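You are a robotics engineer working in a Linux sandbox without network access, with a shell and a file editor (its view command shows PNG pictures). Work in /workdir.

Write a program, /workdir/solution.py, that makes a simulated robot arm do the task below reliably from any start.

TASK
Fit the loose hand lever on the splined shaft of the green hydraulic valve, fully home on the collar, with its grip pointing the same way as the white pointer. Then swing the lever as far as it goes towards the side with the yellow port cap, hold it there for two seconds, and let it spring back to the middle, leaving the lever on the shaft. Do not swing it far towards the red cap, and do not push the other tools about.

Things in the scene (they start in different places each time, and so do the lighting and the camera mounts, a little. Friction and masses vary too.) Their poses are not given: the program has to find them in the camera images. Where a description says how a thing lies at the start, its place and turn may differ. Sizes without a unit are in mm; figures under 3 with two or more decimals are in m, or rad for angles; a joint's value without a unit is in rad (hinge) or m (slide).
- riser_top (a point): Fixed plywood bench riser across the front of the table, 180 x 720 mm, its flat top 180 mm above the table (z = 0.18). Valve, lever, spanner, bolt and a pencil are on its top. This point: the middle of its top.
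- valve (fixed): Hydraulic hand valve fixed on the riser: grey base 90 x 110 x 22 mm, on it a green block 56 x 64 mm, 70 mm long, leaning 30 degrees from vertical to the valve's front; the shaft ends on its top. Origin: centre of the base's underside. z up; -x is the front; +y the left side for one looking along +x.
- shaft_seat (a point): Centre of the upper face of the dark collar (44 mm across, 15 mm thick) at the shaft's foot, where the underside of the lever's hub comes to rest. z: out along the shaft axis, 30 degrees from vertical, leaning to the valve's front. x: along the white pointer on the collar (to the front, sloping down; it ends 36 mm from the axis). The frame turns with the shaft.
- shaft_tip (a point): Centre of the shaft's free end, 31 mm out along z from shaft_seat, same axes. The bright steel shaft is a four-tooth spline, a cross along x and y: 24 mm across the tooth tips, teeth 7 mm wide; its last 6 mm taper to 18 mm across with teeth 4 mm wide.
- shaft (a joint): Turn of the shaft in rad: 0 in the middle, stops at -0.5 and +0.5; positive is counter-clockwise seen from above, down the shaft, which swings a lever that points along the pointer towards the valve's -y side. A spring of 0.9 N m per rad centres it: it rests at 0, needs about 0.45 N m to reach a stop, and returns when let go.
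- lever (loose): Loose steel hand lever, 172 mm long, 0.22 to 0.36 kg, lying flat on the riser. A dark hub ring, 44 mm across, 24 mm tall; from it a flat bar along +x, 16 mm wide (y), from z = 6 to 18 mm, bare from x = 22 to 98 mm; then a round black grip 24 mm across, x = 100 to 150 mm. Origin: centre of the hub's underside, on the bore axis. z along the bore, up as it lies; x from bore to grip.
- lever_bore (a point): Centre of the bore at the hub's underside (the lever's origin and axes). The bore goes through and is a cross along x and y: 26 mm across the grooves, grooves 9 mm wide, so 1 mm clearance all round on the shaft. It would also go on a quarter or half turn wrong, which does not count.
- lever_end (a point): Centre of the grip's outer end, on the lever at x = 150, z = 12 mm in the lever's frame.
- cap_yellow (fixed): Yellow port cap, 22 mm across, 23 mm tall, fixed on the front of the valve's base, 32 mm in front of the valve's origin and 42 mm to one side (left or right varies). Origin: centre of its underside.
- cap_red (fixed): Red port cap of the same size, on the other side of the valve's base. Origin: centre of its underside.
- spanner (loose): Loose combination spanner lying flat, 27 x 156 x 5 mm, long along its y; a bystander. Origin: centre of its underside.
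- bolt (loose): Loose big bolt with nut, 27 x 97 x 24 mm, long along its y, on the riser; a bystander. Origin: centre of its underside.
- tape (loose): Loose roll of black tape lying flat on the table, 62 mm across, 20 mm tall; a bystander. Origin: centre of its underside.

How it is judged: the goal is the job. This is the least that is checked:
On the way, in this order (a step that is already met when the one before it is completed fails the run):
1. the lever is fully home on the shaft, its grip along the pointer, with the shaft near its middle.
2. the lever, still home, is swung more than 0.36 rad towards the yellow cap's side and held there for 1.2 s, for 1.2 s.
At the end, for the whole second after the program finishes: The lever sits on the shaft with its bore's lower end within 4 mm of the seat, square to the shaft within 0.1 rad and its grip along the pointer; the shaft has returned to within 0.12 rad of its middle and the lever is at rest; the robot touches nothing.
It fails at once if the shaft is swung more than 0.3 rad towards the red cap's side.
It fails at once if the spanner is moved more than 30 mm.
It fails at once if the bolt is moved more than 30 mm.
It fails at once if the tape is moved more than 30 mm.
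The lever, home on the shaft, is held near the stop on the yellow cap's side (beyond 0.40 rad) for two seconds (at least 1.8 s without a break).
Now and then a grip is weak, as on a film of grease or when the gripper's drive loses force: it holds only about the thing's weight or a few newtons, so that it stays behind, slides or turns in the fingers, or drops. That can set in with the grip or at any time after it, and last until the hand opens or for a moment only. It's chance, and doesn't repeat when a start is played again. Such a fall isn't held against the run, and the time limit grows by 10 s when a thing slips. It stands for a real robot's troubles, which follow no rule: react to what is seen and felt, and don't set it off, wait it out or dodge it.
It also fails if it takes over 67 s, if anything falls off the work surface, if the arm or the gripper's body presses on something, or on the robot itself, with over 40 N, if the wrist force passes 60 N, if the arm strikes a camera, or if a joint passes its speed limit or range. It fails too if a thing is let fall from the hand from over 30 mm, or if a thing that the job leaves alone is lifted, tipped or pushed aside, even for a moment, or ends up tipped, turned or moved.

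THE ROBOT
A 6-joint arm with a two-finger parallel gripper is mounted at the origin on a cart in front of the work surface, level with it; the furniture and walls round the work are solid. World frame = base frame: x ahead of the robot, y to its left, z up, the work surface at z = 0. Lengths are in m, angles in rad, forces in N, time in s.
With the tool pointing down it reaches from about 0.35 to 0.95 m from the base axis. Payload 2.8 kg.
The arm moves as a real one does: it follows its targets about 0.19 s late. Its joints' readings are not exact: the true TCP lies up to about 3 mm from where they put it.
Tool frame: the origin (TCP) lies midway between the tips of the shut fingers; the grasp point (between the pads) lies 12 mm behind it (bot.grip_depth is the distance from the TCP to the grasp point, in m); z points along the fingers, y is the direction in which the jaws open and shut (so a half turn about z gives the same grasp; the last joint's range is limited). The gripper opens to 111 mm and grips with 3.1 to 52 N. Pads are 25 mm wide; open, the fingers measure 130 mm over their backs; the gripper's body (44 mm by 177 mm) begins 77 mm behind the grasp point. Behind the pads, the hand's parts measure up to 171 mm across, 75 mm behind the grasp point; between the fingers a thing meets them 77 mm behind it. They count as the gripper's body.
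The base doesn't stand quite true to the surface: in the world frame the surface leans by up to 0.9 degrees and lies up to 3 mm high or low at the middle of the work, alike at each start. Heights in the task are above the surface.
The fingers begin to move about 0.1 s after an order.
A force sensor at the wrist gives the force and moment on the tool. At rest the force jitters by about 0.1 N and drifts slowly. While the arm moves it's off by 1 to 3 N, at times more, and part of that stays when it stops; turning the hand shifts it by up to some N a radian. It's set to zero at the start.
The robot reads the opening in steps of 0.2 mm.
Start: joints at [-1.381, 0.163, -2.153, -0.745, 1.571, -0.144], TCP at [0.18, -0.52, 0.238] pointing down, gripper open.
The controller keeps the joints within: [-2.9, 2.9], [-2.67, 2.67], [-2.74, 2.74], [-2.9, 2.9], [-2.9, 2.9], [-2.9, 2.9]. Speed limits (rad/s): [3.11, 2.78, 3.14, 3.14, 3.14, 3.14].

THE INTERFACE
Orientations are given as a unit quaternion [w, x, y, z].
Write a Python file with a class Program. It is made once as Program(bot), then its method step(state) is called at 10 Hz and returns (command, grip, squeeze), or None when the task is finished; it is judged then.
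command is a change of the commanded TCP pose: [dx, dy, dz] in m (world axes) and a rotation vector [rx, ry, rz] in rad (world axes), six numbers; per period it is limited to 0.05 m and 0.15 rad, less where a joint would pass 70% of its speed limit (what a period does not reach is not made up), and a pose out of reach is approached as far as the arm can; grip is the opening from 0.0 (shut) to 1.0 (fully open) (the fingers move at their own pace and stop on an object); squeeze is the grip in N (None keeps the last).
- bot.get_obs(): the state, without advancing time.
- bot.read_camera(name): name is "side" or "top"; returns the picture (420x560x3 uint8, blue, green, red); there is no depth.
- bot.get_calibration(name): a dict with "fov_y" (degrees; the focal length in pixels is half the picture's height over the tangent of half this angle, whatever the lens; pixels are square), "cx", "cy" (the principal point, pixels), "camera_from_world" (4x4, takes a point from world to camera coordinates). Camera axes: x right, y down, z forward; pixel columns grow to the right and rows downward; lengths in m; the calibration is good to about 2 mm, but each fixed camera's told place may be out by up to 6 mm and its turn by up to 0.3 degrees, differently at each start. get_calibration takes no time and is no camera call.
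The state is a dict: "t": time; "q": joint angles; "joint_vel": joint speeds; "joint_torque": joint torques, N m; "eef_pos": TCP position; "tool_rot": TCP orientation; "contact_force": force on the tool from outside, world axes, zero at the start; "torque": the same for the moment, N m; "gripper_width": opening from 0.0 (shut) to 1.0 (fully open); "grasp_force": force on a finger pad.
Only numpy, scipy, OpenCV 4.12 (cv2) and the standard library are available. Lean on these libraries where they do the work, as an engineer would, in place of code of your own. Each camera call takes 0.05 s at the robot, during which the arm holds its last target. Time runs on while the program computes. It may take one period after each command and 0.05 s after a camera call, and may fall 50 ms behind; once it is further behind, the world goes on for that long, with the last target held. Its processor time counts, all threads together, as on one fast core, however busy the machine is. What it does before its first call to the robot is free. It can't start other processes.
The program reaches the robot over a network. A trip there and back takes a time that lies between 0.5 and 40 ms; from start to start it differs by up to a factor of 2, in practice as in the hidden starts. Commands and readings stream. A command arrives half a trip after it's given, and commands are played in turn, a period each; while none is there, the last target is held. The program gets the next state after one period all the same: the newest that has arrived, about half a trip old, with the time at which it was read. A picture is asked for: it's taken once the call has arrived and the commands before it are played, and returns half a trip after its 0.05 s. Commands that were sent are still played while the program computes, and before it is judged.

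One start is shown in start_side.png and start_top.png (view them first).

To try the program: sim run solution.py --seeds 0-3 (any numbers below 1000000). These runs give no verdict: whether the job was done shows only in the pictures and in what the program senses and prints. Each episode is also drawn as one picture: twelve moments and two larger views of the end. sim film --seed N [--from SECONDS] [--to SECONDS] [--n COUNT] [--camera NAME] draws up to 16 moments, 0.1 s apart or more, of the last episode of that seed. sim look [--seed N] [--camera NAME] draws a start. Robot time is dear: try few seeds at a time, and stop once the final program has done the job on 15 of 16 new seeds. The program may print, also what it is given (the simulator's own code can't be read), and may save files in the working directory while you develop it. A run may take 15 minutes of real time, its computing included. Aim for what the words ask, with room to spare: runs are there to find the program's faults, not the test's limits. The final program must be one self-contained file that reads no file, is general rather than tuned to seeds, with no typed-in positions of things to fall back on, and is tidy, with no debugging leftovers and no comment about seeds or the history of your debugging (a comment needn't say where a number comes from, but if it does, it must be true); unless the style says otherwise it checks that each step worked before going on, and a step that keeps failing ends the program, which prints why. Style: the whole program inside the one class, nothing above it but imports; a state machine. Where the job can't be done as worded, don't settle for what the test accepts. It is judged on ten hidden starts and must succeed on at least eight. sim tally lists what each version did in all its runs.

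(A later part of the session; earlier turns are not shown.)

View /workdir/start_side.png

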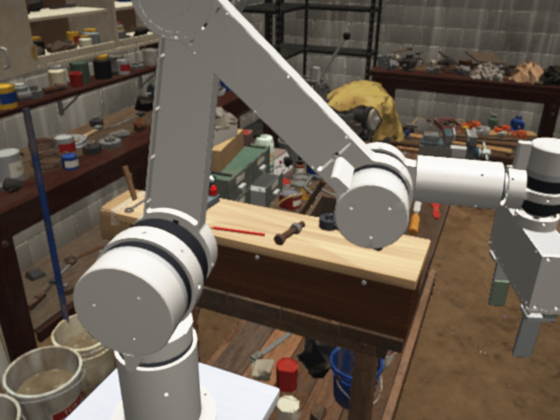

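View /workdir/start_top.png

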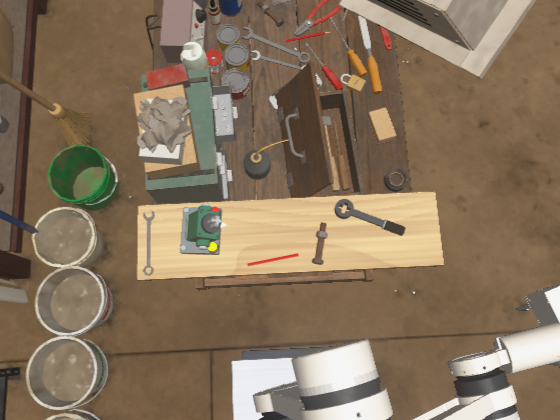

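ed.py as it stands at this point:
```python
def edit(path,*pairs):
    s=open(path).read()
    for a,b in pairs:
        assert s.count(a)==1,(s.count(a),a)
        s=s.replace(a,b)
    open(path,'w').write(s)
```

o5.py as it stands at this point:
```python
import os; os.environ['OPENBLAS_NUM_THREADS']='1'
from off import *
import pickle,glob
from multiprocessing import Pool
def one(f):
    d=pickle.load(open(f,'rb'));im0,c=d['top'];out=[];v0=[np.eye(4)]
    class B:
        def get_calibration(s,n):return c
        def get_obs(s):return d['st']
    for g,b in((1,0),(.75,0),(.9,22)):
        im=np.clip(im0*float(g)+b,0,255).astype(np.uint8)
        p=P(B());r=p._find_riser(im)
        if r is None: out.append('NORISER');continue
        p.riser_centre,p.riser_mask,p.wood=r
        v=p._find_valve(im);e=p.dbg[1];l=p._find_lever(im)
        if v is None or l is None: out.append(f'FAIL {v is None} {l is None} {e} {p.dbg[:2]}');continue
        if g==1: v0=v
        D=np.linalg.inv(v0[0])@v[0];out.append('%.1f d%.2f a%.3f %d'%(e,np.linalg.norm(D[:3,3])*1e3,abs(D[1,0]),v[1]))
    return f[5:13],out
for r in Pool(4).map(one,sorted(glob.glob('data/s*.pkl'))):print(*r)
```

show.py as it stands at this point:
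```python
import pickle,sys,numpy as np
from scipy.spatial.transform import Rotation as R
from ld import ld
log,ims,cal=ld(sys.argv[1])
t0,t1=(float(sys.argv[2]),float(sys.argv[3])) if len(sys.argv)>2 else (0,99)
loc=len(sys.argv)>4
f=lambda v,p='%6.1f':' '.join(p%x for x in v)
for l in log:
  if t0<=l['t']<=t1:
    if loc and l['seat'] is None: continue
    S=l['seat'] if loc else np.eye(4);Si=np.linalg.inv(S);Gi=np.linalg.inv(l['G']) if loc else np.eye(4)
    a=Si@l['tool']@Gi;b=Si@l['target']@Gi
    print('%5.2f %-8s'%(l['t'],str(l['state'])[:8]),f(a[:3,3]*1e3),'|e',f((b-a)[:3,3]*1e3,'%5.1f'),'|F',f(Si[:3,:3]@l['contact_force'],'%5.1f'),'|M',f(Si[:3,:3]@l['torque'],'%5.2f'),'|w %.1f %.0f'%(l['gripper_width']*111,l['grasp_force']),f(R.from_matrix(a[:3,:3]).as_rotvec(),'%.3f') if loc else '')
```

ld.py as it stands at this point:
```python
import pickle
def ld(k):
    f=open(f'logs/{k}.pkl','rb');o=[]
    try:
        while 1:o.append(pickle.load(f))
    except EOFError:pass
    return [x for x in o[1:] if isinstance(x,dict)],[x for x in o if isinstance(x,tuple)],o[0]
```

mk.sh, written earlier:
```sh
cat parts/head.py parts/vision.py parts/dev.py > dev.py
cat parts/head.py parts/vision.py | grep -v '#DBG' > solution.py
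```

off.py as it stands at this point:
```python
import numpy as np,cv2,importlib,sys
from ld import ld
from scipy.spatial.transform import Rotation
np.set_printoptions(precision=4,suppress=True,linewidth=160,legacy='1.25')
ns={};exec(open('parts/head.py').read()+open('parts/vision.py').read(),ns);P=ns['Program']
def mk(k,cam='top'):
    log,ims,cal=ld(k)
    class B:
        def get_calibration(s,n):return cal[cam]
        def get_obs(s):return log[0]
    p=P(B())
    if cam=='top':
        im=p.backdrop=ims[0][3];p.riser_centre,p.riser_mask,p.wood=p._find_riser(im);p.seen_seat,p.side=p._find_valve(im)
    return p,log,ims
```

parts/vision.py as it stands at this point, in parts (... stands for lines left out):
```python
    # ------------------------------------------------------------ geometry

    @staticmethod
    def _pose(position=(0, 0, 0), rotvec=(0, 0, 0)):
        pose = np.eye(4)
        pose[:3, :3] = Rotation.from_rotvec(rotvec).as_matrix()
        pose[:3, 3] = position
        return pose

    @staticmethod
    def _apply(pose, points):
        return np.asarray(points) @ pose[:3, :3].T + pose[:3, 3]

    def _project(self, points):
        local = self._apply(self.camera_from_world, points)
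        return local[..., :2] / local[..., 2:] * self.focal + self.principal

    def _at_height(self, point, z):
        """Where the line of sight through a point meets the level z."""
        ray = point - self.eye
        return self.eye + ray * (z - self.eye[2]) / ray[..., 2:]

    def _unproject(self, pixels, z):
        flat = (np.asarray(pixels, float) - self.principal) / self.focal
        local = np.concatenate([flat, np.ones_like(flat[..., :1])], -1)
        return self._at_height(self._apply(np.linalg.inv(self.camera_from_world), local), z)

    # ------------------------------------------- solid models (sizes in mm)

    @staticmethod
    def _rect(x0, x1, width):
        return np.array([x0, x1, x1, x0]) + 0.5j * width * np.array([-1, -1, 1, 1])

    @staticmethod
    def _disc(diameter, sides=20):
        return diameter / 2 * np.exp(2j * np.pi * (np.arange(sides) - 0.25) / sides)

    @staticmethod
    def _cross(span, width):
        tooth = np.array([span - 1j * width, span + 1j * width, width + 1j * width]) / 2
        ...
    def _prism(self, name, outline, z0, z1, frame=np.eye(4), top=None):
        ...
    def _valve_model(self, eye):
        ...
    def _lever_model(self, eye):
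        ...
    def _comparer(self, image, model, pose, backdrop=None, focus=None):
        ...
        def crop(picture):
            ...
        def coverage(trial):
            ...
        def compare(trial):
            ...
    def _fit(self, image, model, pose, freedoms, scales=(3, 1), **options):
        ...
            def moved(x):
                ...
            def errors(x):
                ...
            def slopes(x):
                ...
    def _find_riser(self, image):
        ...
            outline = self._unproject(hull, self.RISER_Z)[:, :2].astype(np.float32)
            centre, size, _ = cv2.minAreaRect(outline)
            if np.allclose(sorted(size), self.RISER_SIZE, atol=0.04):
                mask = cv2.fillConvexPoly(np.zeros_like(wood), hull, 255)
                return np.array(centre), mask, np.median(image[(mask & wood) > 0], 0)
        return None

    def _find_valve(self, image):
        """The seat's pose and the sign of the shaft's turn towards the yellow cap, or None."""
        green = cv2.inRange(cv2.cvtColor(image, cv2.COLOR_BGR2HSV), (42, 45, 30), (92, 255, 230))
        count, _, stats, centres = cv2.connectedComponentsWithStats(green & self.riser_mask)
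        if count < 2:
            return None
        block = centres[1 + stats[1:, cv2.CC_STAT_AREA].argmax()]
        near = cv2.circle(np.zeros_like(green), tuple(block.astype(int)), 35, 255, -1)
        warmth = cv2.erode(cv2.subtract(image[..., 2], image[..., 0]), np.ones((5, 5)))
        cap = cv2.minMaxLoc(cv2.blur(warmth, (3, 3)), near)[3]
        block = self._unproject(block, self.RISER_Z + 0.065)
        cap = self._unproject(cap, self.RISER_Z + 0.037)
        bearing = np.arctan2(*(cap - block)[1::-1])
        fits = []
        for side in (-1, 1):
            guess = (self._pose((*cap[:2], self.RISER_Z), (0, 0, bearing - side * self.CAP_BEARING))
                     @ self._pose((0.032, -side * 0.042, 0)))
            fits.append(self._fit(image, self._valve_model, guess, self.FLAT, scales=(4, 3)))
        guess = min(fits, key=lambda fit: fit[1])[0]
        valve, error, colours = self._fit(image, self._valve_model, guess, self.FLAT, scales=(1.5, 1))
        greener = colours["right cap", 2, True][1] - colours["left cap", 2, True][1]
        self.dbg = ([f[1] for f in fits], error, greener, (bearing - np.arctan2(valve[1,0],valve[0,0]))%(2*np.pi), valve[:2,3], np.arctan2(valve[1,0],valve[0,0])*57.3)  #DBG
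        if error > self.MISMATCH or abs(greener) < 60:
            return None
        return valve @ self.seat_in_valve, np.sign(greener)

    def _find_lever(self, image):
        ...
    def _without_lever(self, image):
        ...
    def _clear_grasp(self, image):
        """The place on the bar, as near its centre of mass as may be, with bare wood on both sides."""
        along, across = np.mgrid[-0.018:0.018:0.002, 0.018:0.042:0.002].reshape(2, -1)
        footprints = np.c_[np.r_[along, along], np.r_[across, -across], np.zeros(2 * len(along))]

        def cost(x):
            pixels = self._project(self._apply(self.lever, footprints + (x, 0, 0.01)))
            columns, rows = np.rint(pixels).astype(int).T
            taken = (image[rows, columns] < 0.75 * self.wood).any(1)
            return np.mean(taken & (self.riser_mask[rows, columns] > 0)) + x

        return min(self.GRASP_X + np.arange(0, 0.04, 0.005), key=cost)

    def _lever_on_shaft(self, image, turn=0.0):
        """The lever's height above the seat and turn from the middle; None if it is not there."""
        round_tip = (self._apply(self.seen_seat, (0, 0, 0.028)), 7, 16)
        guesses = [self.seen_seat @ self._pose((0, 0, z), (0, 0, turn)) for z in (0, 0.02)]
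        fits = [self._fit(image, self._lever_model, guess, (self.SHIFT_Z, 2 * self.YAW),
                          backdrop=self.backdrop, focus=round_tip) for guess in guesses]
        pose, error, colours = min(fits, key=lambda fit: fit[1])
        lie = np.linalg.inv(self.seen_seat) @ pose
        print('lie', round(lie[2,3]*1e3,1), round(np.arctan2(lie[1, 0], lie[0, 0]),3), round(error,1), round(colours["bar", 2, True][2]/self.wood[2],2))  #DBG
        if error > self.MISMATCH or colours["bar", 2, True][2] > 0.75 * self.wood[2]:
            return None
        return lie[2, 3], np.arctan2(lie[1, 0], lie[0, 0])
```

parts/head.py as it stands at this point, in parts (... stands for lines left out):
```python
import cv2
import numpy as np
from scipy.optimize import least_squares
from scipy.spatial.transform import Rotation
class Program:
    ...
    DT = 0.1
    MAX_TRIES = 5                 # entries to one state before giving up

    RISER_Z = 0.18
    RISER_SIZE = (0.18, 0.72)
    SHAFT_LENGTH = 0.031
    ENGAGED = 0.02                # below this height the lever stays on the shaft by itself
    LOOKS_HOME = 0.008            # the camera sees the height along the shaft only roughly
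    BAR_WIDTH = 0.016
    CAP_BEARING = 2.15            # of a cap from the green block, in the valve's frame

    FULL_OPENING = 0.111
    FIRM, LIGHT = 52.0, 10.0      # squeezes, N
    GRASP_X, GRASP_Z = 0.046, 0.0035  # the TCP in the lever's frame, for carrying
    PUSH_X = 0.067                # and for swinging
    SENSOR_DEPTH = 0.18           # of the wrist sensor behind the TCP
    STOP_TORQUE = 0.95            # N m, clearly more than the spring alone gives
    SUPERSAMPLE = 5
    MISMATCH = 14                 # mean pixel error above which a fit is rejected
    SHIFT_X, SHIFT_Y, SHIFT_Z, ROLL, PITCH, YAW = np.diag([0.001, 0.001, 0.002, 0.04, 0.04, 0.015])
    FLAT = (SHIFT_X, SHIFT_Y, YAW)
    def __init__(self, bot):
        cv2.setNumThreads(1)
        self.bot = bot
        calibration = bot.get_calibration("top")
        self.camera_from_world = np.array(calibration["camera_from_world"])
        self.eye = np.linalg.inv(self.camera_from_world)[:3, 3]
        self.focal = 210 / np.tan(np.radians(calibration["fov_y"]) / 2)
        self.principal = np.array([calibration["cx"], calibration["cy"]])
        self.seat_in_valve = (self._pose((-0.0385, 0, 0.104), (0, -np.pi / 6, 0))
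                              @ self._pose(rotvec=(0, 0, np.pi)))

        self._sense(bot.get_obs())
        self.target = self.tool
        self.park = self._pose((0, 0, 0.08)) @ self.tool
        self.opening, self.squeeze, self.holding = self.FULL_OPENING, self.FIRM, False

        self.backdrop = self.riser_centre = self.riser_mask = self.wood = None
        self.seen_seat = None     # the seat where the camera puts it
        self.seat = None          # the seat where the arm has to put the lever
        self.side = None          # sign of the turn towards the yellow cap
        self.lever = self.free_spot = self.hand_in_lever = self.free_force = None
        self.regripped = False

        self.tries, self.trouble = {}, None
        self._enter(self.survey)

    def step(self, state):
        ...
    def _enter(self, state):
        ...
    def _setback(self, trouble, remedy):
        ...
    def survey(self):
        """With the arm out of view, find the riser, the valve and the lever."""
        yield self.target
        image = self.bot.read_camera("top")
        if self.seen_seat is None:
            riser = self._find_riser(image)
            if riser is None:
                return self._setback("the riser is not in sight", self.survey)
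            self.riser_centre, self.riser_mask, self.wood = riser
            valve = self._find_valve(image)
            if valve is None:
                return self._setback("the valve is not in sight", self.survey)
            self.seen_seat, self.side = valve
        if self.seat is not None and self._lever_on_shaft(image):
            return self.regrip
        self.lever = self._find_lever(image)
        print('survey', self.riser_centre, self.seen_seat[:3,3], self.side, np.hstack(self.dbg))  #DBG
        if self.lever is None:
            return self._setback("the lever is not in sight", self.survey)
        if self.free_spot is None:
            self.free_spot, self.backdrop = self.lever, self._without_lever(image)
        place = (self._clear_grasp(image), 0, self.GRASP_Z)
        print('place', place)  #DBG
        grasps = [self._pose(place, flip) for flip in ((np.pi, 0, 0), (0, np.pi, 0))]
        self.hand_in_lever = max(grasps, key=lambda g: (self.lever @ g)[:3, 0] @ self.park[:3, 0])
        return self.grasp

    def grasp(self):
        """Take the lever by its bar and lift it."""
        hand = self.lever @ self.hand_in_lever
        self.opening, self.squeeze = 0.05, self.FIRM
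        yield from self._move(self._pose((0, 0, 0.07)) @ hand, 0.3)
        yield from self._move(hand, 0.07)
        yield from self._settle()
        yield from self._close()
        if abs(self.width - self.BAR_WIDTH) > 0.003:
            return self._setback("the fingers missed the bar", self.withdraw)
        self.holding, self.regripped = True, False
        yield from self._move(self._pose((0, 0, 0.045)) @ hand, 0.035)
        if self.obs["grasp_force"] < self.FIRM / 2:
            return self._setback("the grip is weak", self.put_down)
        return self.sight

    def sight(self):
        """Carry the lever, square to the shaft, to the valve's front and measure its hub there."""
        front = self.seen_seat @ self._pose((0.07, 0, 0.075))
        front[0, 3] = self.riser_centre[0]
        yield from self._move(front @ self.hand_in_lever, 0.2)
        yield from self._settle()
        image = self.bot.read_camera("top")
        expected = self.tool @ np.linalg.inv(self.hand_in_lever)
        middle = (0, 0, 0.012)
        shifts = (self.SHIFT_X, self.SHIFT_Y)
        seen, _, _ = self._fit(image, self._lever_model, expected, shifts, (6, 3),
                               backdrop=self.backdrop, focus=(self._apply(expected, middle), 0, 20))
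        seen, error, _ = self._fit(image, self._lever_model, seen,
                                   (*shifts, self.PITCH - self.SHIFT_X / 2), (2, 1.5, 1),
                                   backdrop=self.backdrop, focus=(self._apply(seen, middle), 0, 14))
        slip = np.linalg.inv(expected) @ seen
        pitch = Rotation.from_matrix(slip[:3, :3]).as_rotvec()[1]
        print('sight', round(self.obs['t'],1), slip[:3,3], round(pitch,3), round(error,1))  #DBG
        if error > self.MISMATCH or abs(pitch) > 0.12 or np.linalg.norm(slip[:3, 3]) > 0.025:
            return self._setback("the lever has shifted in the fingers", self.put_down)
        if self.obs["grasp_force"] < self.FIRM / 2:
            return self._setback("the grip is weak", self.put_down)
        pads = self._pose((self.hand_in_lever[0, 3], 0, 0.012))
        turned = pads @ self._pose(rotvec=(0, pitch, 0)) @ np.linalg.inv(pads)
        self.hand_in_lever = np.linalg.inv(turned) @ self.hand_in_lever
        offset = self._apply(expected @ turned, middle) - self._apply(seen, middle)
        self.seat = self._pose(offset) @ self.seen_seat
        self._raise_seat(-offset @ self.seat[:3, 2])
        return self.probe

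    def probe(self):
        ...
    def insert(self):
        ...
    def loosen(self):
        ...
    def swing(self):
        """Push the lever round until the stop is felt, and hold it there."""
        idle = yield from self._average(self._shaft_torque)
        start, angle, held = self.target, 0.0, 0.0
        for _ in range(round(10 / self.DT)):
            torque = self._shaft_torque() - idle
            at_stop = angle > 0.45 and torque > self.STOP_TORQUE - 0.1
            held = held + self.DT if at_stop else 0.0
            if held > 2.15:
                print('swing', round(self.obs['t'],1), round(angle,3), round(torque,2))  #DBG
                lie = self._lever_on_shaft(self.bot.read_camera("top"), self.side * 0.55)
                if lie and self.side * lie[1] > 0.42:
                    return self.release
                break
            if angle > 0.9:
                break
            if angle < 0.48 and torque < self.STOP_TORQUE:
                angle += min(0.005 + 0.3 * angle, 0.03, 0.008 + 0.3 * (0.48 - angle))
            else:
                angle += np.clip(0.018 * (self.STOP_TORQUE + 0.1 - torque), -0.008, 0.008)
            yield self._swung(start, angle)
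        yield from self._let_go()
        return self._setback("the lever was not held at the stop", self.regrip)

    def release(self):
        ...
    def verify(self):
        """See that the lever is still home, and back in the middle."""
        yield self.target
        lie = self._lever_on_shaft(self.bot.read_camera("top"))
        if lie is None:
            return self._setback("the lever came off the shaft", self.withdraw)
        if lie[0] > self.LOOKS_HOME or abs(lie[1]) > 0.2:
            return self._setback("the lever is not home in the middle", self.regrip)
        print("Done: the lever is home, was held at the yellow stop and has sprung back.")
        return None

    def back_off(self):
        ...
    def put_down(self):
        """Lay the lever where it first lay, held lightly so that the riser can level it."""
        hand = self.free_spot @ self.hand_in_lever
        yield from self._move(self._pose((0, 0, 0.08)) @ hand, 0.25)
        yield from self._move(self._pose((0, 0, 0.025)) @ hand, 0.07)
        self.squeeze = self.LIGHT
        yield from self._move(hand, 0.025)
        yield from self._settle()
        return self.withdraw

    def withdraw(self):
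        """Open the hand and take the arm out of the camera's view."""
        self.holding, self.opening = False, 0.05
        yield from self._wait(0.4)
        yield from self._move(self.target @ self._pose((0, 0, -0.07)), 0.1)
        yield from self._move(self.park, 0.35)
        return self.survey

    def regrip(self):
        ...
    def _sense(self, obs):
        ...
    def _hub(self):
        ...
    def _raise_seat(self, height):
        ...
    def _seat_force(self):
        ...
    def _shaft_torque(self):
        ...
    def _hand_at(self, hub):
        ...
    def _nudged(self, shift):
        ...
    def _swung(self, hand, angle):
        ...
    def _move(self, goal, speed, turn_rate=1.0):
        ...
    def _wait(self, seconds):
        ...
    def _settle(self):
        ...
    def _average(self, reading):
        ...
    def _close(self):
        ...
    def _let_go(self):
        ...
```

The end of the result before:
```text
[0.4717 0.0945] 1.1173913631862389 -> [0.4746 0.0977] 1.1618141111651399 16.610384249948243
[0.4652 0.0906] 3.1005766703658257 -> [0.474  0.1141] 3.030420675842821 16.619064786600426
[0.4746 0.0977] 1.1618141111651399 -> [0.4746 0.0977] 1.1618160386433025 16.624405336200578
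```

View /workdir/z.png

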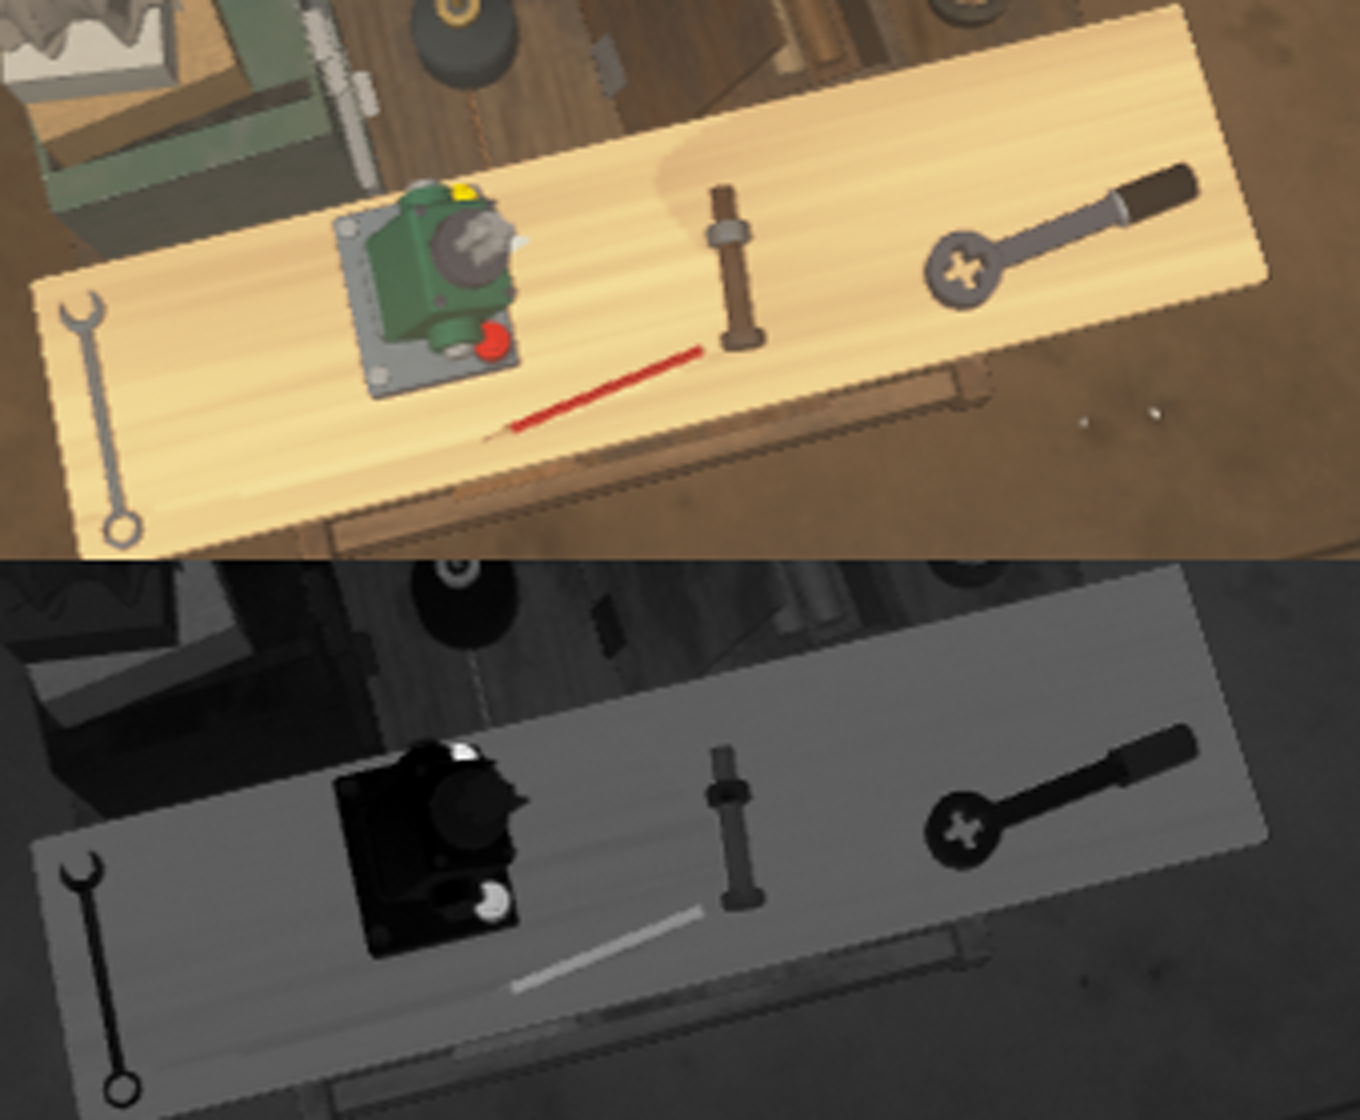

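```bash
cd /workdir; python3 - <<'E'
s=open('parts/vision.py').read()
a=s.index("    def _find_valve");b=s.index('        greener = colours')
s=s[:a]+'''    @staticmethod
    def _largest_blob(mask):
        count, _, stats, centres = cv2.connectedComponentsWithStats(mask)
        return centres[1 + stats[1:, cv2.CC_STAT_AREA].argmax()] if count > 1 else None

    def _find_valve(self, image):
        """The seat's pose and the sign of the shaft's turn towards the yellow cap, or None."""
        green = cv2.inRange(cv2.cvtColor(image, cv2.COLOR_BGR2HSV), (42, 45, 30), (92, 255, 230))
        block = self._largest_blob(green & self.riser_mask)
        if block is None:
            return None
        near = cv2.circle(np.zeros_like(green), tuple(block.astype(int)), 35, 255, -1)
        vivid = cv2.subtract(image[..., 2], image[..., 0]) > 1.25 * (self.wood[2] - self.wood[0])
        cap = self._largest_blob(cv2.erode(near * vivid, np.ones((3, 3))))
        if cap is None:
            return None
        block = self._unproject(block, self.RISER_Z + 0.065)
        cap = self._unproject(cap, self.RISER_Z + 0.037)
        bearing = np.arctan2(*(cap - block)[1::-1])
        guesses = [self._pose((*cap[:2], self.RISER_Z), (0, 0, bearing - side * cap_bearing))
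                   @ self._pose((0.032, -side * 0.042, 0))
                   for side in (-1, 1) for cap_bearing in self.CAP_BEARINGS]
        rough = [self._fit(image, self._valve_model, guess, self.FLAT, (4, 3)) for guess in guesses]
        best = min(rough, key=lambda fit: fit[1])[0]
        valve, error, colours = self._fit(image, self._valve_model, best, self.FLAT, (2, 1.5, 1))
'''+s[b:].replace("for f in fits], error","for f in rough], error")
open('parts/vision.py','w').write(s)
from ed import edit
edit('parts/head.py',("CAP_BEARING = 2.15            # of a cap from the green block, in the valve's frame","CAP_BEARINGS = (2.05, 2.2)    # starting guesses: a cap as seen from the block, valve's frame"))
E
python3 o5.py > r.txt; grep -c FAIL r.txt; grep -c NORISER r.txt; grep -o ' d[0-9.]*' r.txt | sort | tail -2;  grep -o "'[0-9.]* d" r.txt | tr -d "'" | sort -n| tail -2; tail -1 r.txt
cat > parts/inject.py <<'E'


_Dev = Program
class Program(_Dev):
    """Test harness only: lowers the commanded squeeze once, to exercise the recovery states."""
    PLAN = %s
    def step(s, st):
        r = super().step(st)
        name, delay, sq = s.PLAN[s._key]
        if not hasattr(s, '_t0') and s._name() == name: s._t0 = st['t']; s._on = True
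        if r and getattr(s, '_on', False) and st['t'] > s._t0 + delay:
            if r[1] > 0.01: s._on = False
            else: return r[0], r[1], sq
        return r
E
sh mk.sh
inj(){ python3 -c "open('inj.py','w').write(open('dev.py').read()+open('parts/inject.py').read()%'''$1''')"; }
inj '{"867995":("sight",0.7,3.1),"102674":("probe",2.5,3.1),"592955":("insert",2.5,3.1),"559970":("probe",2.0,6)}'
for s in 5 10 12 15; do sim run inj.py --seeds $s | grep -v -e place -e '^1 run'; done
```

```text
0
0
 d0.18
 d0.19
7.8 d
7.9 d
s_997635 ['5.6 d0.00 a0.000 1', '4.3 d0.05 a0.001 1', '5.0 d0.03 a0.001 1']
seed 5: ran (48.28 s, 0.66 s of it while the program computed)
  peaks (forces smoothed over 0.04 s; joint_speed as a share of its limit): {'wrist_N': 18.84, 'joint_speed': 0.43}
  printed:
    key 867995
    survey [ 0.4348 -0.001 ] [0.417  0.1965 0.284 ] -1.0 [  0.5347   5.7177   0.4307  -0.1122 -95.6898]
    sight 7.4 [-0.0008 -0.0005 -0.    ] -0.011 4.8
    7.4 s, sight: the grip is weak.
    survey [ 0.4348 -0.001 ] [0.417  0.1965 0.284 ] -1.0 [  0.5346   5.81     0.431   -0.1124 -95.7007]
    sight 19.8 [-0.0009 -0.0004  0.    ] -0.001 4.6
    probe 25.1 2.0
    insert 34.2 [-0.2158  0.9915 -0.3424] [ 2.6717 -5.9681 20.1598]
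    lie 3.4 -0.006 3.5 0.34
    swing 42.7 0.667 1.05
    lie 1.3 -0.638 3.8 0.36
    lie 1.8 -0.061 4.0 0.35
    Done: the lever is home, was held at the yellow stop and has sprung back.
    end 46.8
seed 5 drawn, picture: /workdir/pics/film_74_5.png
seed 10: ran (41.87 s, 1.11 s of it while the program computed)
  peaks (forces smoothed over 0.04 s; joint_speed as a share of its limit): {'wrist_N': 19.55, 'joint_speed': 0.26}
  printed:
    key 102674
    survey [0.4353 0.0024] [0.4429 0.1738 0.284 ] 1.0 [  0.4245   5.3234   0.4166  -0.1544 -67.6307]
    sight 7.9 [-0.0016 -0.0008 -0.    ] -0.007 4.5
    probe 12.7 3.5
    23.6 s, insert: the collar was not felt.
    lie 3.9 -0.013 3.3 0.46
    insert 28.4 [-0.1332  0.8057 -0.8453] [ 3.4891 -2.6432 18.8886]
    lie 4.2 0.005 3.1 0.47
    swing 36.4 0.602 1.05
    lie 3.3 0.599 4.1 0.46
    lie 4.4 0.017 3.2 0.47
    Done: the lever is home, was held at the yellow stop and has sprung back.
    end 40.4
seed 10 drawn, picture: /workdir/pics/film_75_10.png
seed 12: ran (50.15 s, 0.89 s of it while the program computed)
  peaks (forces smoothed over 0.04 s; joint_speed as a share of its limit): {'wrist_N': 20.67, 'joint_speed': 0.3}
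  printed:
    key 592955
    survey [0.435  0.0032] [0.4356 0.1877 0.284 ] 1.0 [  0.5064   5.4258   0.4354  -0.1056 -78.2839]
    sight 7.8 [-0.0011 -0.0019 -0.    ] 0.015 5.4
    probe 12.4 4.0
    26.3 s, insert: the collar was not felt.
    lie 4.2 0.005 3.5 0.35
    31.9 s, insert: the collar was not felt.
    lie 4.0 -0.007 3.6 0.34
    insert 36.8 [ 0.0589  0.6978 -0.8109] [ 2.0546 -3.8483 20.6944]
    lie 4.5 -0.01 3.5 0.34
    swing 44.7 0.598 1.07
    lie 3.4 0.597 4.4 0.35
    lie 4.2 0.013 3.6 0.34
    Done: the lever is home, was held at the yellow stop and has sprung back.
    end 48.7
seed 12 drawn, picture: /workdir/pics/film_76_12.png
seed 15: ran (43.38 s, 0.9 s of it while the program computed)
  peaks (forces smoothed over 0.04 s; joint_speed as a share of its limit): {'wrist_N': 16.11, 'joint_speed': 0.44}
  printed:
    key 559970
    survey [0.4365 0.0018] [0.4435 0.1099 0.284 ] -1.0 [ 0.4087  3.8871  0.4052 -0.2759 74.8065]
    sight 9.5 [-0.0112  0.0005 -0.    ] 0.007 3.9
    probe 13.9 4.5
    insert 24.1 [-0.2184  0.8121 -4.2171] [-0.0344 -1.638  13.3537]
    24.1 s, insert: the hub did not stop at the collar's depth.
    lie 3.2 -0.018 4.5 0.44
    insert 29.0 [-0.0189  0.6997 -1.5192] [ 3.9516 -3.2833 17.718 ]
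    lie 3.0 -0.026 4.2 0.44
    swing 37.8 0.695 1.07
    lie 2.3 -0.644 4.1 0.46
    lie 3.0 -0.062 4.5 0.44
    Done: the lever is home, was held at the yellow stop and has sprung back.
    end 41.9
seed 15 drawn, picture: /workdir/pics/film_77_15.png
```

```bash
cd /workdir; python3 show.py 592955 29 32 l | awk 'NR%3==0'
sed -i 's/else: return r\[0\], r\[1\], sq/elif sq: return r[0], r[1], sq\n            elif st["t"] < s._t0 + delay + 0.35: return r[0], 0.155, r[2]/' parts/inject.py
inj(){ python3 -c "open('inj.py','w').write(open('dev.py').read()+open('parts/inject.py').read()%'''$1''')"; }
inj '{"867995":("sight",0.9,0),"102674":("probe",2.5,0)}'
for s in 5 10; do sim run inj.py --seeds $s | grep -v -e place -e '^1 run'; done
```

```text
29.23 regrip      0.6    2.1    5.0 |e  -0.6  -2.1  -5.7 |F   0.2  -1.1   0.2 |M  0.04 -0.33 -0.00 |w 59.9 0 0.003 0.000 -0.002
29.52 regrip     -0.5    0.6    1.1 |e   0.5  -0.6  -1.9 |F  -0.4  -0.7   0.3 |M  0.03 -0.33  0.01 |w 59.9 0 0.002 0.000 0.000
29.82 regrip     -0.1    0.2    0.1 |e   0.1  -0.2  -0.8 |F  -0.0  -0.6  -0.1 |M  0.01 -0.34 -0.00 |w 55.9 0 -0.000 -0.001 0.000
30.12 regrip      0.1    0.2   -0.1 |e  -0.1  -0.2  -0.6 |F  -0.3  -0.5  -0.0 |M  0.02 -0.34  0.00 |w 20.3 0 -0.000 -0.002 -0.000
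30.43 insert      0.1    0.2   -0.1 |e  -0.2  -0.2  -1.4 |F  -0.0   0.6  -0.0 |M  0.23 -0.30 -0.03 |w 15.9 10 -0.000 -0.002 -0.000
30.73 insert      0.0    0.3   -0.7 |e  -0.3  -0.3  -1.9 |F  -0.4   0.5   0.8 |M  0.25 -0.36 -0.03 |w 15.9 8 0.000 -0.002 -0.000
31.02 insert     -0.3    0.2   -1.8 |e  -0.1  -0.1  -1.8 |F  -0.4   1.1   0.6 |M  0.33 -0.34 -0.05 |w 15.9 8 -0.000 -0.001 0.000
31.32 insert     -0.4    0.2   -3.0 |e  -0.2   0.0  -1.7 |F  -0.2   0.7   0.7 |M  0.22 -0.34 -0.04 |w 15.9 8 -0.000 -0.001 -0.000
31.62 insert     -0.5    0.2   -4.1 |e  -0.1  -0.0  -1.6 |F   0.1  -0.5   0.9 |M  0.05 -0.35 -0.02 |w 15.9 8 -0.001 -0.001 -0.000
31.93 regrip     -0.5    0.3   -5.1 |e  -0.2  -0.1  -1.3 |F   0.3  -1.1   1.3 |M -0.15 -0.29  0.01 |w 15.9 8 -0.000 -0.002 -0.000
seed 5: ran (46.45 s, 1.01 s of it while the program computed)
  peaks (forces smoothed over 0.04 s; joint_speed as a share of its limit): {'wrist_N': 17.51, 'joint_speed': 0.42}
  printed:
    key 867995
    survey [ 0.4348 -0.001 ] [0.417  0.1965 0.284 ] -1.0 [  0.5347   5.7177   0.4307  -0.1122 -95.6898]
    7.5 s, sight: the lever fell from the hand.
    survey [ 0.4348 -0.001 ] [0.417  0.1965 0.284 ] -1.0 [  0.5073   5.1632   0.4358   0.115  -96.3509]
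    sight 17.7 [-0.      0.0001  0.    ] 0.0 5.0
    probe 23.3 0.2
    insert 32.3 [-0.2891  1.1301 -0.3443] [ 2.8921 -4.8574 19.1069]
    lie 3.6 0.002 3.3 0.34
    swing 40.9 0.664 1.06
    lie 1.4 -0.638 3.9 0.36
    lie 1.8 -0.061 3.9 0.35
    Done: the lever is home, was held at the yellow stop and has sprung back.
    end 45.0
seed 5 drawn, picture: /workdir/pics/film_78_5.png
seed 10: ran (16.35 s, 1.19 s of it while the program computed)
  peaks (forces smoothed over 0.04 s; joint_speed as a share of its limit): {'wrist_N': 9.55, 'joint_speed': 0.4}
  printed:
    key 102674
    survey [0.4353 0.0024] [0.4429 0.1738 0.284 ] 1.0 [  0.4245   5.3234   0.4166  -0.1544 -67.6307]
    sight 7.6 [-0.0016 -0.0007  0.    ] -0.001 4.3
    probe 10.4 13.4
    10.8 s, probe: the lever fell from the hand.
    lie -19.9 0.436 2.1 1.01
    survey [0.4353 0.0024] [0.4429 0.1738 0.284 ] 1.0 [ 0.1714 14.907   0.3212 -0.056   4.2649]
    13.9 s, survey: the lever is not in sight.
    lie -19.4 0.441 2.1 1.01
    survey [0.4353 0.0024] [0.4429 0.1738 0.284 ] 1.0 [ 0.1715 14.9956  0.3209 -0.0553  3.9853]
    14.1 s, survey: the lever is not in sight.
    lie -19.5 0.441 2.1 1.01
    survey [0.4353 0.0024] [0.4429 0.1738 0.284 ] 1.0 [ 0.1715 14.9969  0.321  -0.056   4.4332]
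    14.4 s, survey: the lever is not in sight.
    lie -19.5 0.445 2.1 1.01
    survey [0.4353 0.0024] [0.4429 0.1738 0.284 ] 1.0 [ 0.1714 15.0452  0.3212 -0.0565  4.6699]
    14.8 s, survey: the lever is not in sight.
    Giving up after 5 tries of 'survey': the lever is not in sight.
    end 14.8
seed 10 drawn, picture: /workdir/pics/film_79_10.png
```

```bash
cd /workdir; sim film --seed 10 --from 10.1 --to 11.6 --n 12 --camera side | tee f.txt; cp $(grep -o '/workdir/pics/.*png' f.txt) z.png
```

View /workdir/z.png

View /workdir/pics/film_78_5.png

```text
picture: /workdir/pics/part_1_10.png
```

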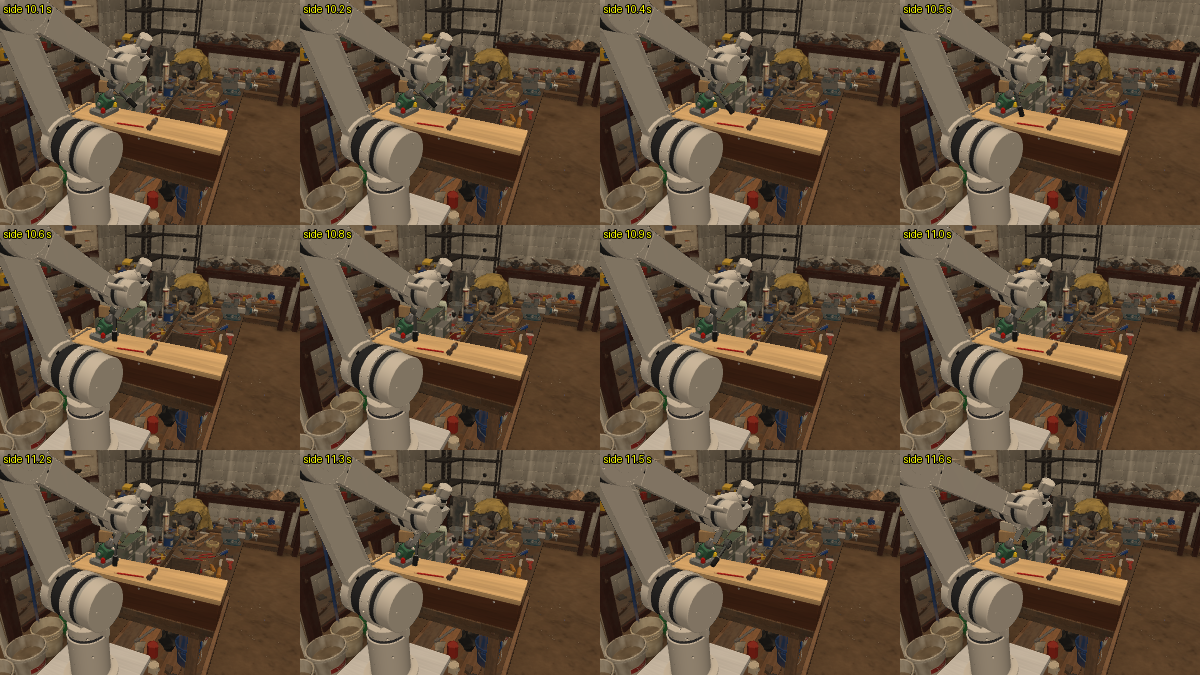

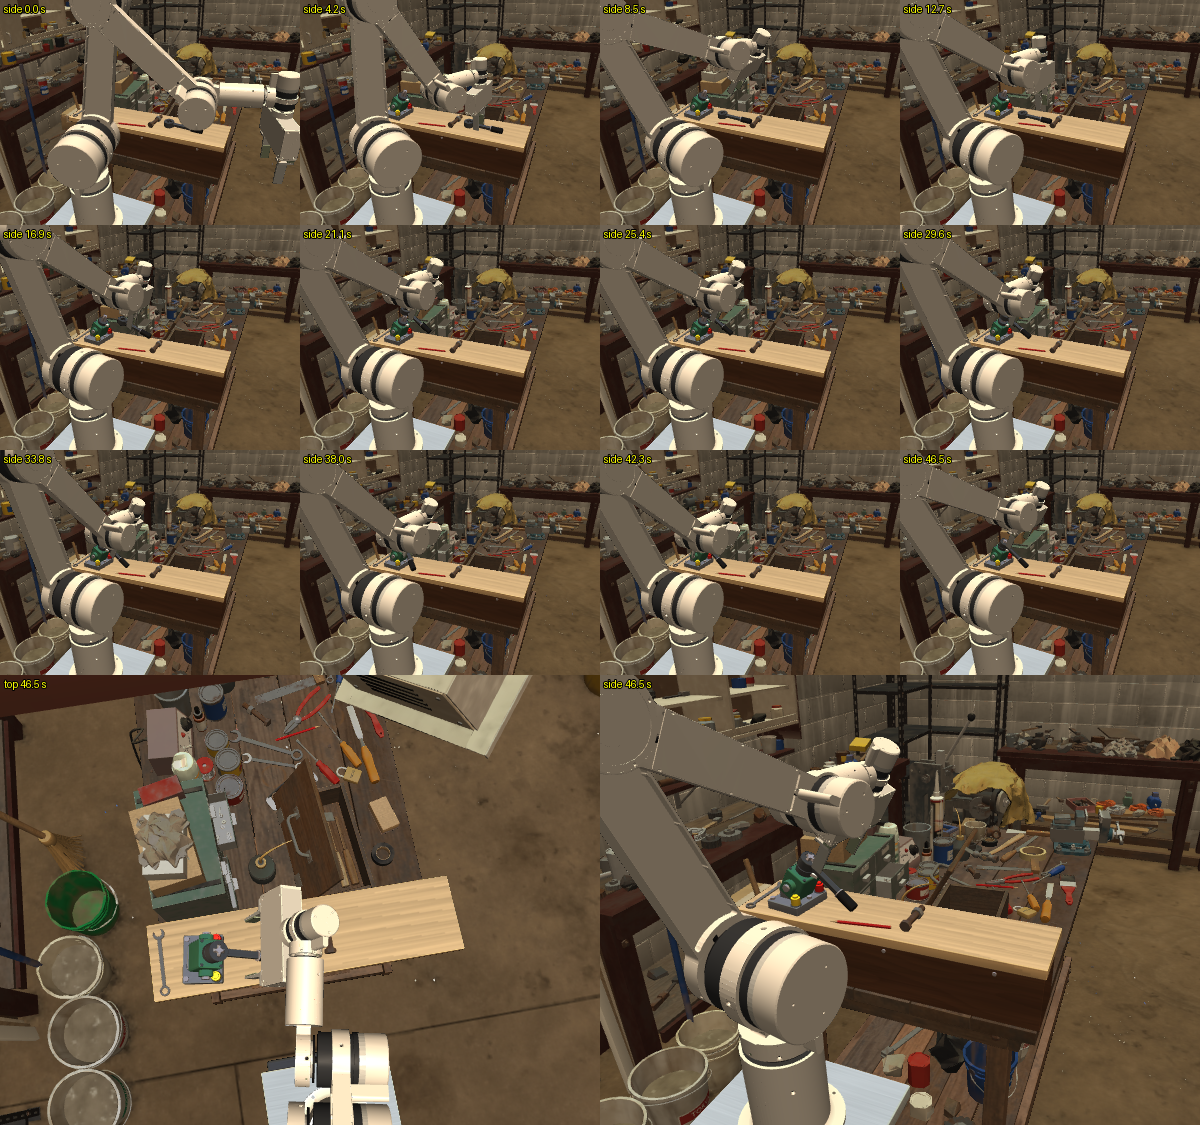

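```bash
cd /workdir; python3 - <<'E'
from ed import edit
edit('parts/head.py',
('''        """Open the hand and take the arm out of the camera's view."""
        self.holding, self.opening = False, 0.05
''','''        """Take the arm out of the camera's view. Empty fingers stay shut, so as to hook nothing."""
        self.holding = False
        if self.width > self.BAR_WIDTH / 2:
            self.opening = 0.05
'''),
("""        yield from self._move(self._pose((0, 0, 0.08)) @ hand, 0.25)
        yield from self._move(self._pose((0, 0, 0.025)) @ hand, 0.07)
""","""        yield from self._move(self._pose((0, 0, 0.1)) @ hand, 0.2)
        for goal in self._move(self._pose((0, 0, 0.02)) @ hand, 0.06):
            yield goal
            if self.obs["contact_force"][2] > 4:
                break
        yield from self._wait(0.3)
"""),
("""            return self._setback("the grip is weak", self.put_down)
        return self.sight""","""            yield from self._move(self._pose((0, 0, 0.003)) @ hand, 0.035)
            yield from self._settle()
            return self._setback("the grip is weak", self.withdraw)
        return self.sight"""),
("""> 0.42:
                    return self.release""","""> 0.42:
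                    print(f"Held at the stop for {held:.1f} s, the lever seen at {lie[1]:+.2f} rad.")
                    return self.release"""),
("""        print("Done: the lever is home, was held at the yellow stop and has sprung back.")""","""        print(f"Done: the lever is home and has sprung back to {lie[1]:+.2f} rad.")"""),
)
E
sh mk.sh
inj(){ python3 -c "open('inj.py','w').write(open('dev.py').read()+open('parts/inject.py').read()%'''$1''')"; }
inj '{"592955":("probe",1.0,0),"102674":("probe",2.5,0)}'
for s in 10 12; do sim run inj.py --seeds $s | grep -v -e place -e '^1 run'; done
python3 - <<'E'
from ld import ld
import cv2,numpy as np
o=[]
for k in('102674','592955'):
    log,ims,cal=ld(k);o.append(np.hstack([[i for i in ims if i[2]=='survey'][1][3][170:310,130:350],ims[-1][3][130:270,130:310]]))
cv2.imwrite('z.png',cv2.resize(np.vstack(o),None,fx=4,fy=4,interpolation=cv2.INTER_CUBIC))
E
```

View /workdir/z.png

```text
seed 10: ran (34.86 s, 0.74 s of it while the program computed)
  peaks (forces smoothed over 0.04 s; joint_speed as a share of its limit): {'wrist_N': 12.35, 'joint_speed': 0.4}
  printed:
    key 102674
    survey [0.4353 0.0024] [0.4429 0.1738 0.284 ] 1.0 [  0.4245   5.3234   0.4166  -0.1544 -67.6307]
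    sight 7.5 [-0.0015 -0.0008  0.    ] -0.007 4.5
    probe 10.3 13.4
    10.7 s, probe: the lever fell from the hand.
    lie 32.7 -0.74 7.1 0.41
    lie 34.1 -0.747 7.6 0.37
    19.9 s, regrip: the fingers missed the bar.
    lie 31.8 -0.717 8.8 0.39
    23.3 s, regrip: the fingers missed the bar.
    lie 33.4 -0.709 8.1 0.38
    26.7 s, regrip: the fingers missed the bar.
    lie 32.8 -0.7 8.3 0.39
    30.1 s, regrip: the fingers missed the bar.
    lie 33.0 -0.716 8.2 0.38
    33.5 s, regrip: the fingers missed the bar.
    Giving up after 5 tries of 'regrip': the fingers missed the bar.
    end 33.5
seed 10 drawn, picture: /workdir/pics/film_80_10.png
seed 12: ran (37.55 s, 0.8 s of it while the program computed)
  peaks (forces smoothed over 0.04 s; joint_speed as a share of its limit): {'wrist_N': 45.2, 'joint_speed': 0.4}
  printed:
    key 592955
    survey [0.435  0.0032] [0.4356 0.1877 0.284 ] 1.0 [  0.5064   5.4258   0.4354  -0.1056 -78.2839]
    sight 7.7 [-0.0009 -0.0016  0.    ] 0.0 5.4
    9.3 s, probe: the lever fell from the hand.
    lie -20.5 -0.051 10.2 0.6
    lie -18.6 -0.054 11.8 0.58
    19.4 s, regrip: the fingers missed the bar.
    lie -20.1 -0.047 11.7 0.58
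    23.5 s, regrip: the fingers missed the bar.
    lie -19.1 -0.05 11.7 0.59
    27.8 s, regrip: the fingers missed the bar.
    lie -19.2 -0.052 11.7 0.58
    32.0 s, regrip: the fingers missed the bar.
    lie -19.0 -0.048 11.7 0.59
    36.1 s, regrip: the fingers missed the bar.
    Giving up after 5 tries of 'regrip': the fingers missed the bar.
    end 36.1
seed 12 drawn, picture: /workdir/pics/film_81_12.png
```

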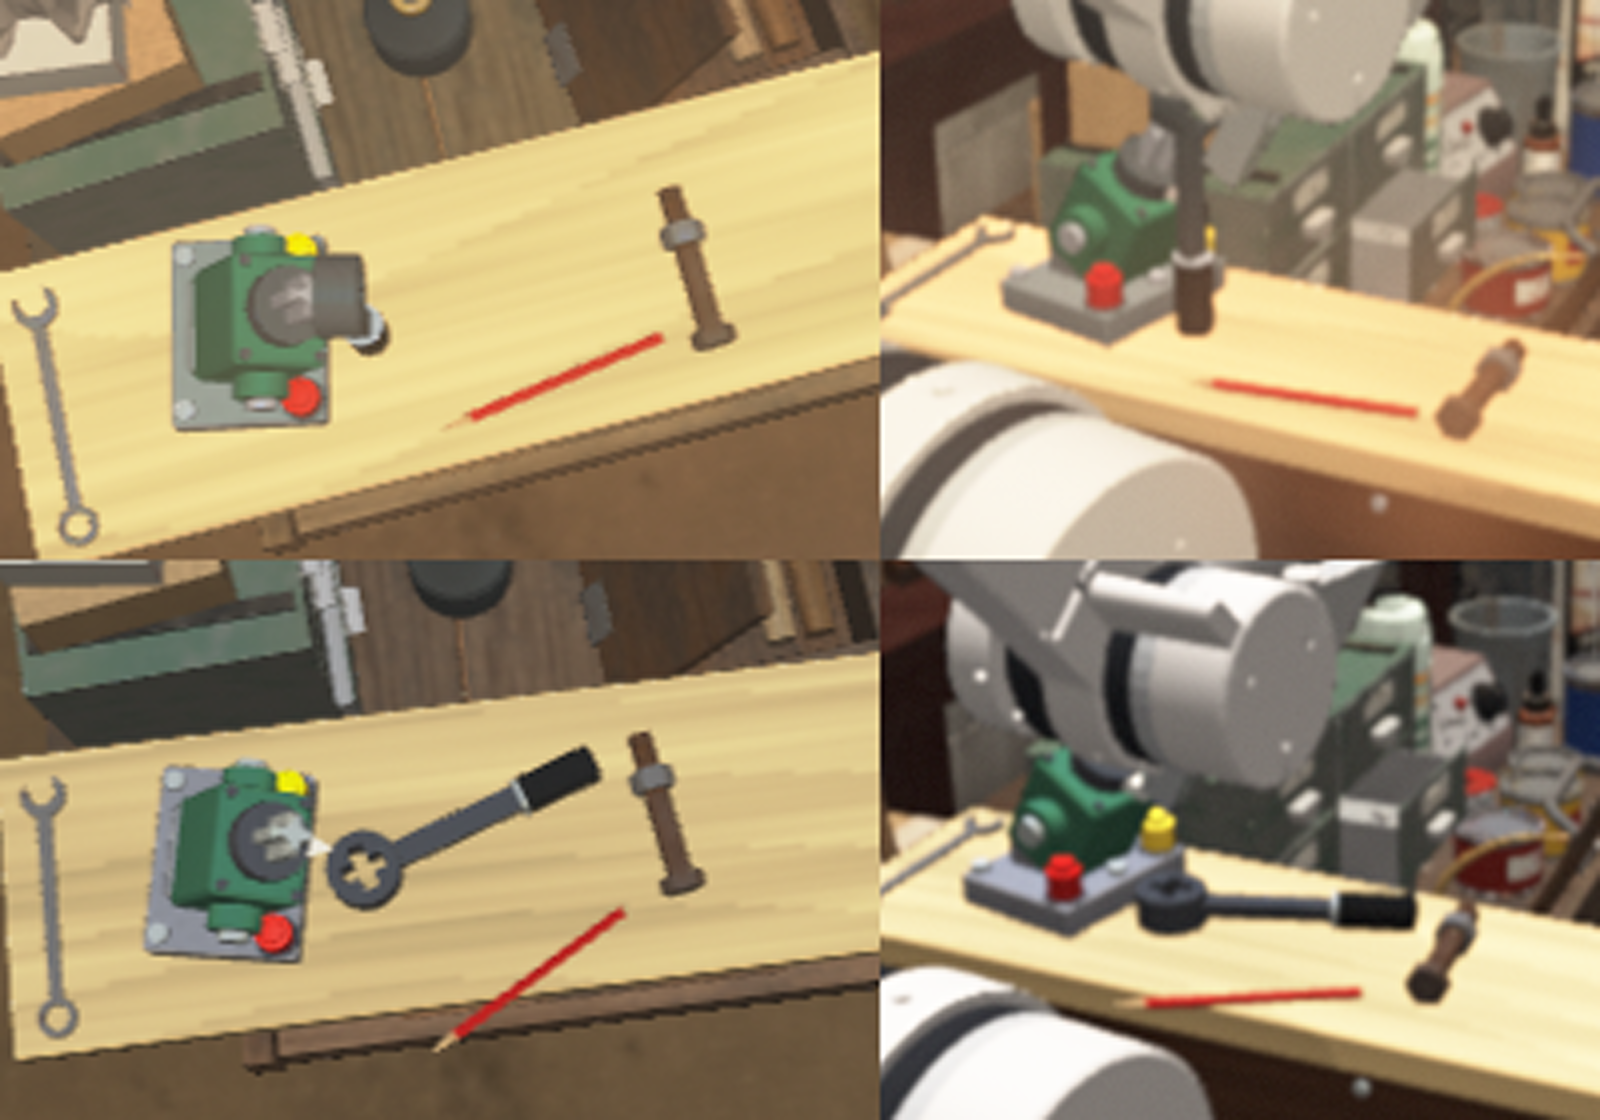

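```bash
cd /workdir; python3 - <<'E'
from ed import edit
edit('parts/vision.py',
("""        if error > self.MISMATCH or colours["bar", 2, True][2] > 0.75 * self.wood[2]:
            return None
        return lie[2, 3], np.arctan2(lie[1, 0], lie[0, 0])
""","""        height, angle = lie[2, 3], np.arctan2(lie[1, 0], lie[0, 0])
        found = error < self.MISMATCH and colours["bar", 2, True][2] < 0.75 * self.wood[2]
        plausible = -0.006 < height < self.ENGAGED + 0.005 and abs(angle - turn) < 0.3
        return (height, angle) if found and plausible else None
"""),
('''"""The place on the bar, as near its centre of mass as may be, with bare wood on both sides."""''','''"""A place on the bar, near the centre of mass, with room for the hand; None if there is none."""'''),
("""        return min(self.GRASP_X + np.arange(0, 0.04, 0.005), key=cost)
""","""        shaft = self._apply(np.linalg.inv(self.lever) @ self.seen_seat, (0, 0, 0.01))
        places = [x for x in self.GRASP_X + np.arange(0, 0.035, 0.005)
                  if abs(shaft[0] - x) > 0.055 or abs(shaft[1]) > 0.12]
        return min(places, key=cost, default=None)
"""))
edit('parts/head.py',
("""        place = (self._clear_grasp(image), 0, self.GRASP_Z)
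""","""        place = self._clear_grasp(image)
        if place is None:
            return self._setback("the lever lies too close to the valve", self.survey)
"""),
("        grasps = [self._pose(place, flip) for flip in ((np.pi, 0, 0), (0, np.pi, 0))]","        grasps = [self._pose((place, 0, self.GRASP_Z), flip)\n                  for flip in ((np.pi, 0, 0), (0, np.pi, 0))]"),
('"the lever is not in sight"','"the lever is seen neither flat on the riser nor on the shaft"'),
('shaft", self.survey)','shaft",\n                                 self.survey)'))
E
sh mk.sh
inj(){ python3 -c "open('inj.py','w').write(open('dev.py').read()+open('parts/inject.py').read()%'''$1''')"; }
inj '{"592955":("probe",1.0,0),"510331":("sight",1.6,0)}'
for s in 9 12; do sim run inj.py --seeds $s | grep -v -e '^1 run'; done
```

```text
seed 9: stopped at 67.00 s: out of time (67.0 s, 1.01 s of it while the program computed)
  peaks (forces smoothed over 0.04 s; joint_speed as a share of its limit): {'wrist_N': 45.7, 'joint_speed': 0.69}
  printed:
    key 510331
    survey [0.4414 0.0001] [0.4281 0.2114 0.284 ] -1.0 [ 0.5359  5.2137  0.4405 -0.2421 93.8405]
    place 0.046
    8.1 s, sight: the lever fell from the hand.
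    survey [0.4414 0.0001] [0.4281 0.2114 0.284 ] -1.0 [   0.441     8.4827    0.5027   -0.0154 -153.0703]
    place 0.07100000000000001
    15.8 s, grasp: the fingers missed the bar.
    survey [0.4414 0.0001] [0.4281 0.2114 0.284 ] -1.0 [   0.4281   11.3305    0.5062    0.0042 -138.7474]
    place 0.046
    sight 25.9 [ 0.0131  0.0079 -0.    ] -0.183 9.0
    25.9 s, sight: the lever has shifted in the fingers.
    survey [0.4414 0.0001] [0.4281 0.2114 0.284 ] -1.0 [ 0.5148  5.7521  0.4494 -0.2241 93.1272]
    place 0.046
    sight 45.0 [-0.0111  0.0067  0.    ] 0.0 5.3
    probe 49.4 2.9
    insert 58.5 [-0.5742  1.4934 -0.9095] [ 2.0127 -4.6317 20.9451]
    lie 3.6 -0.045 4.3 0.34
    swing 67.0 0.66 1.09
seed 9 drawn, picture: /workdir/pics/film_82_9.png
seed 12: ran (44.83 s, 1.35 s of it while the program computed)
  peaks (forces smoothed over 0.04 s; joint_speed as a share of its limit): {'wrist_N': 44.63, 'joint_speed': 0.55}
  printed:
    key 592955
    survey [0.435  0.0032] [0.4356 0.1877 0.284 ] 1.0 [  0.5064   5.4258   0.4354  -0.1056 -78.2839]
    place 0.046
    sight 7.7 [ 0.0007 -0.0026  0.    ] -0.034 5.5
    9.4 s, probe: the lever fell from the hand.
    lie -19.2 0.365 3.0 0.96
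    survey [0.435  0.0032] [0.4356 0.1877 0.284 ] 1.0 [   0.4722   12.6478    0.5076    0.1134 -120.4613]
    place 0.046
    17.1 s, grasp: the fingers missed the bar.
    lie -17.8 -0.018 3.8 0.99
    survey [0.435  0.0032] [0.4356 0.1877 0.284 ] 1.0 [   0.4747   12.4932    0.5081    0.1148 -121.5052]
    place 0.046
    24.8 s, grasp: the fingers missed the bar.
    lie -19.5 0.353 3.0 0.96
    survey [0.435  0.0032] [0.4356 0.1877 0.284 ] 1.0 [   0.4637   12.2       0.5069    0.1144 -122.2328]
    place 0.046
    32.6 s, grasp: the fingers missed the bar.
    lie -19.3 0.352 3.0 0.96
    survey [0.435  0.0032] [0.4356 0.1877 0.284 ] 1.0 [   0.4684   13.054     0.5076    0.1145 -124.1874]
    place 0.046
    40.3 s, grasp: the fingers missed the bar.
    Giving up after 5 tries of 'survey': the fingers missed the bar.
    end 43.4
seed 12 drawn, picture: /workdir/pics/film_83_12.png
```

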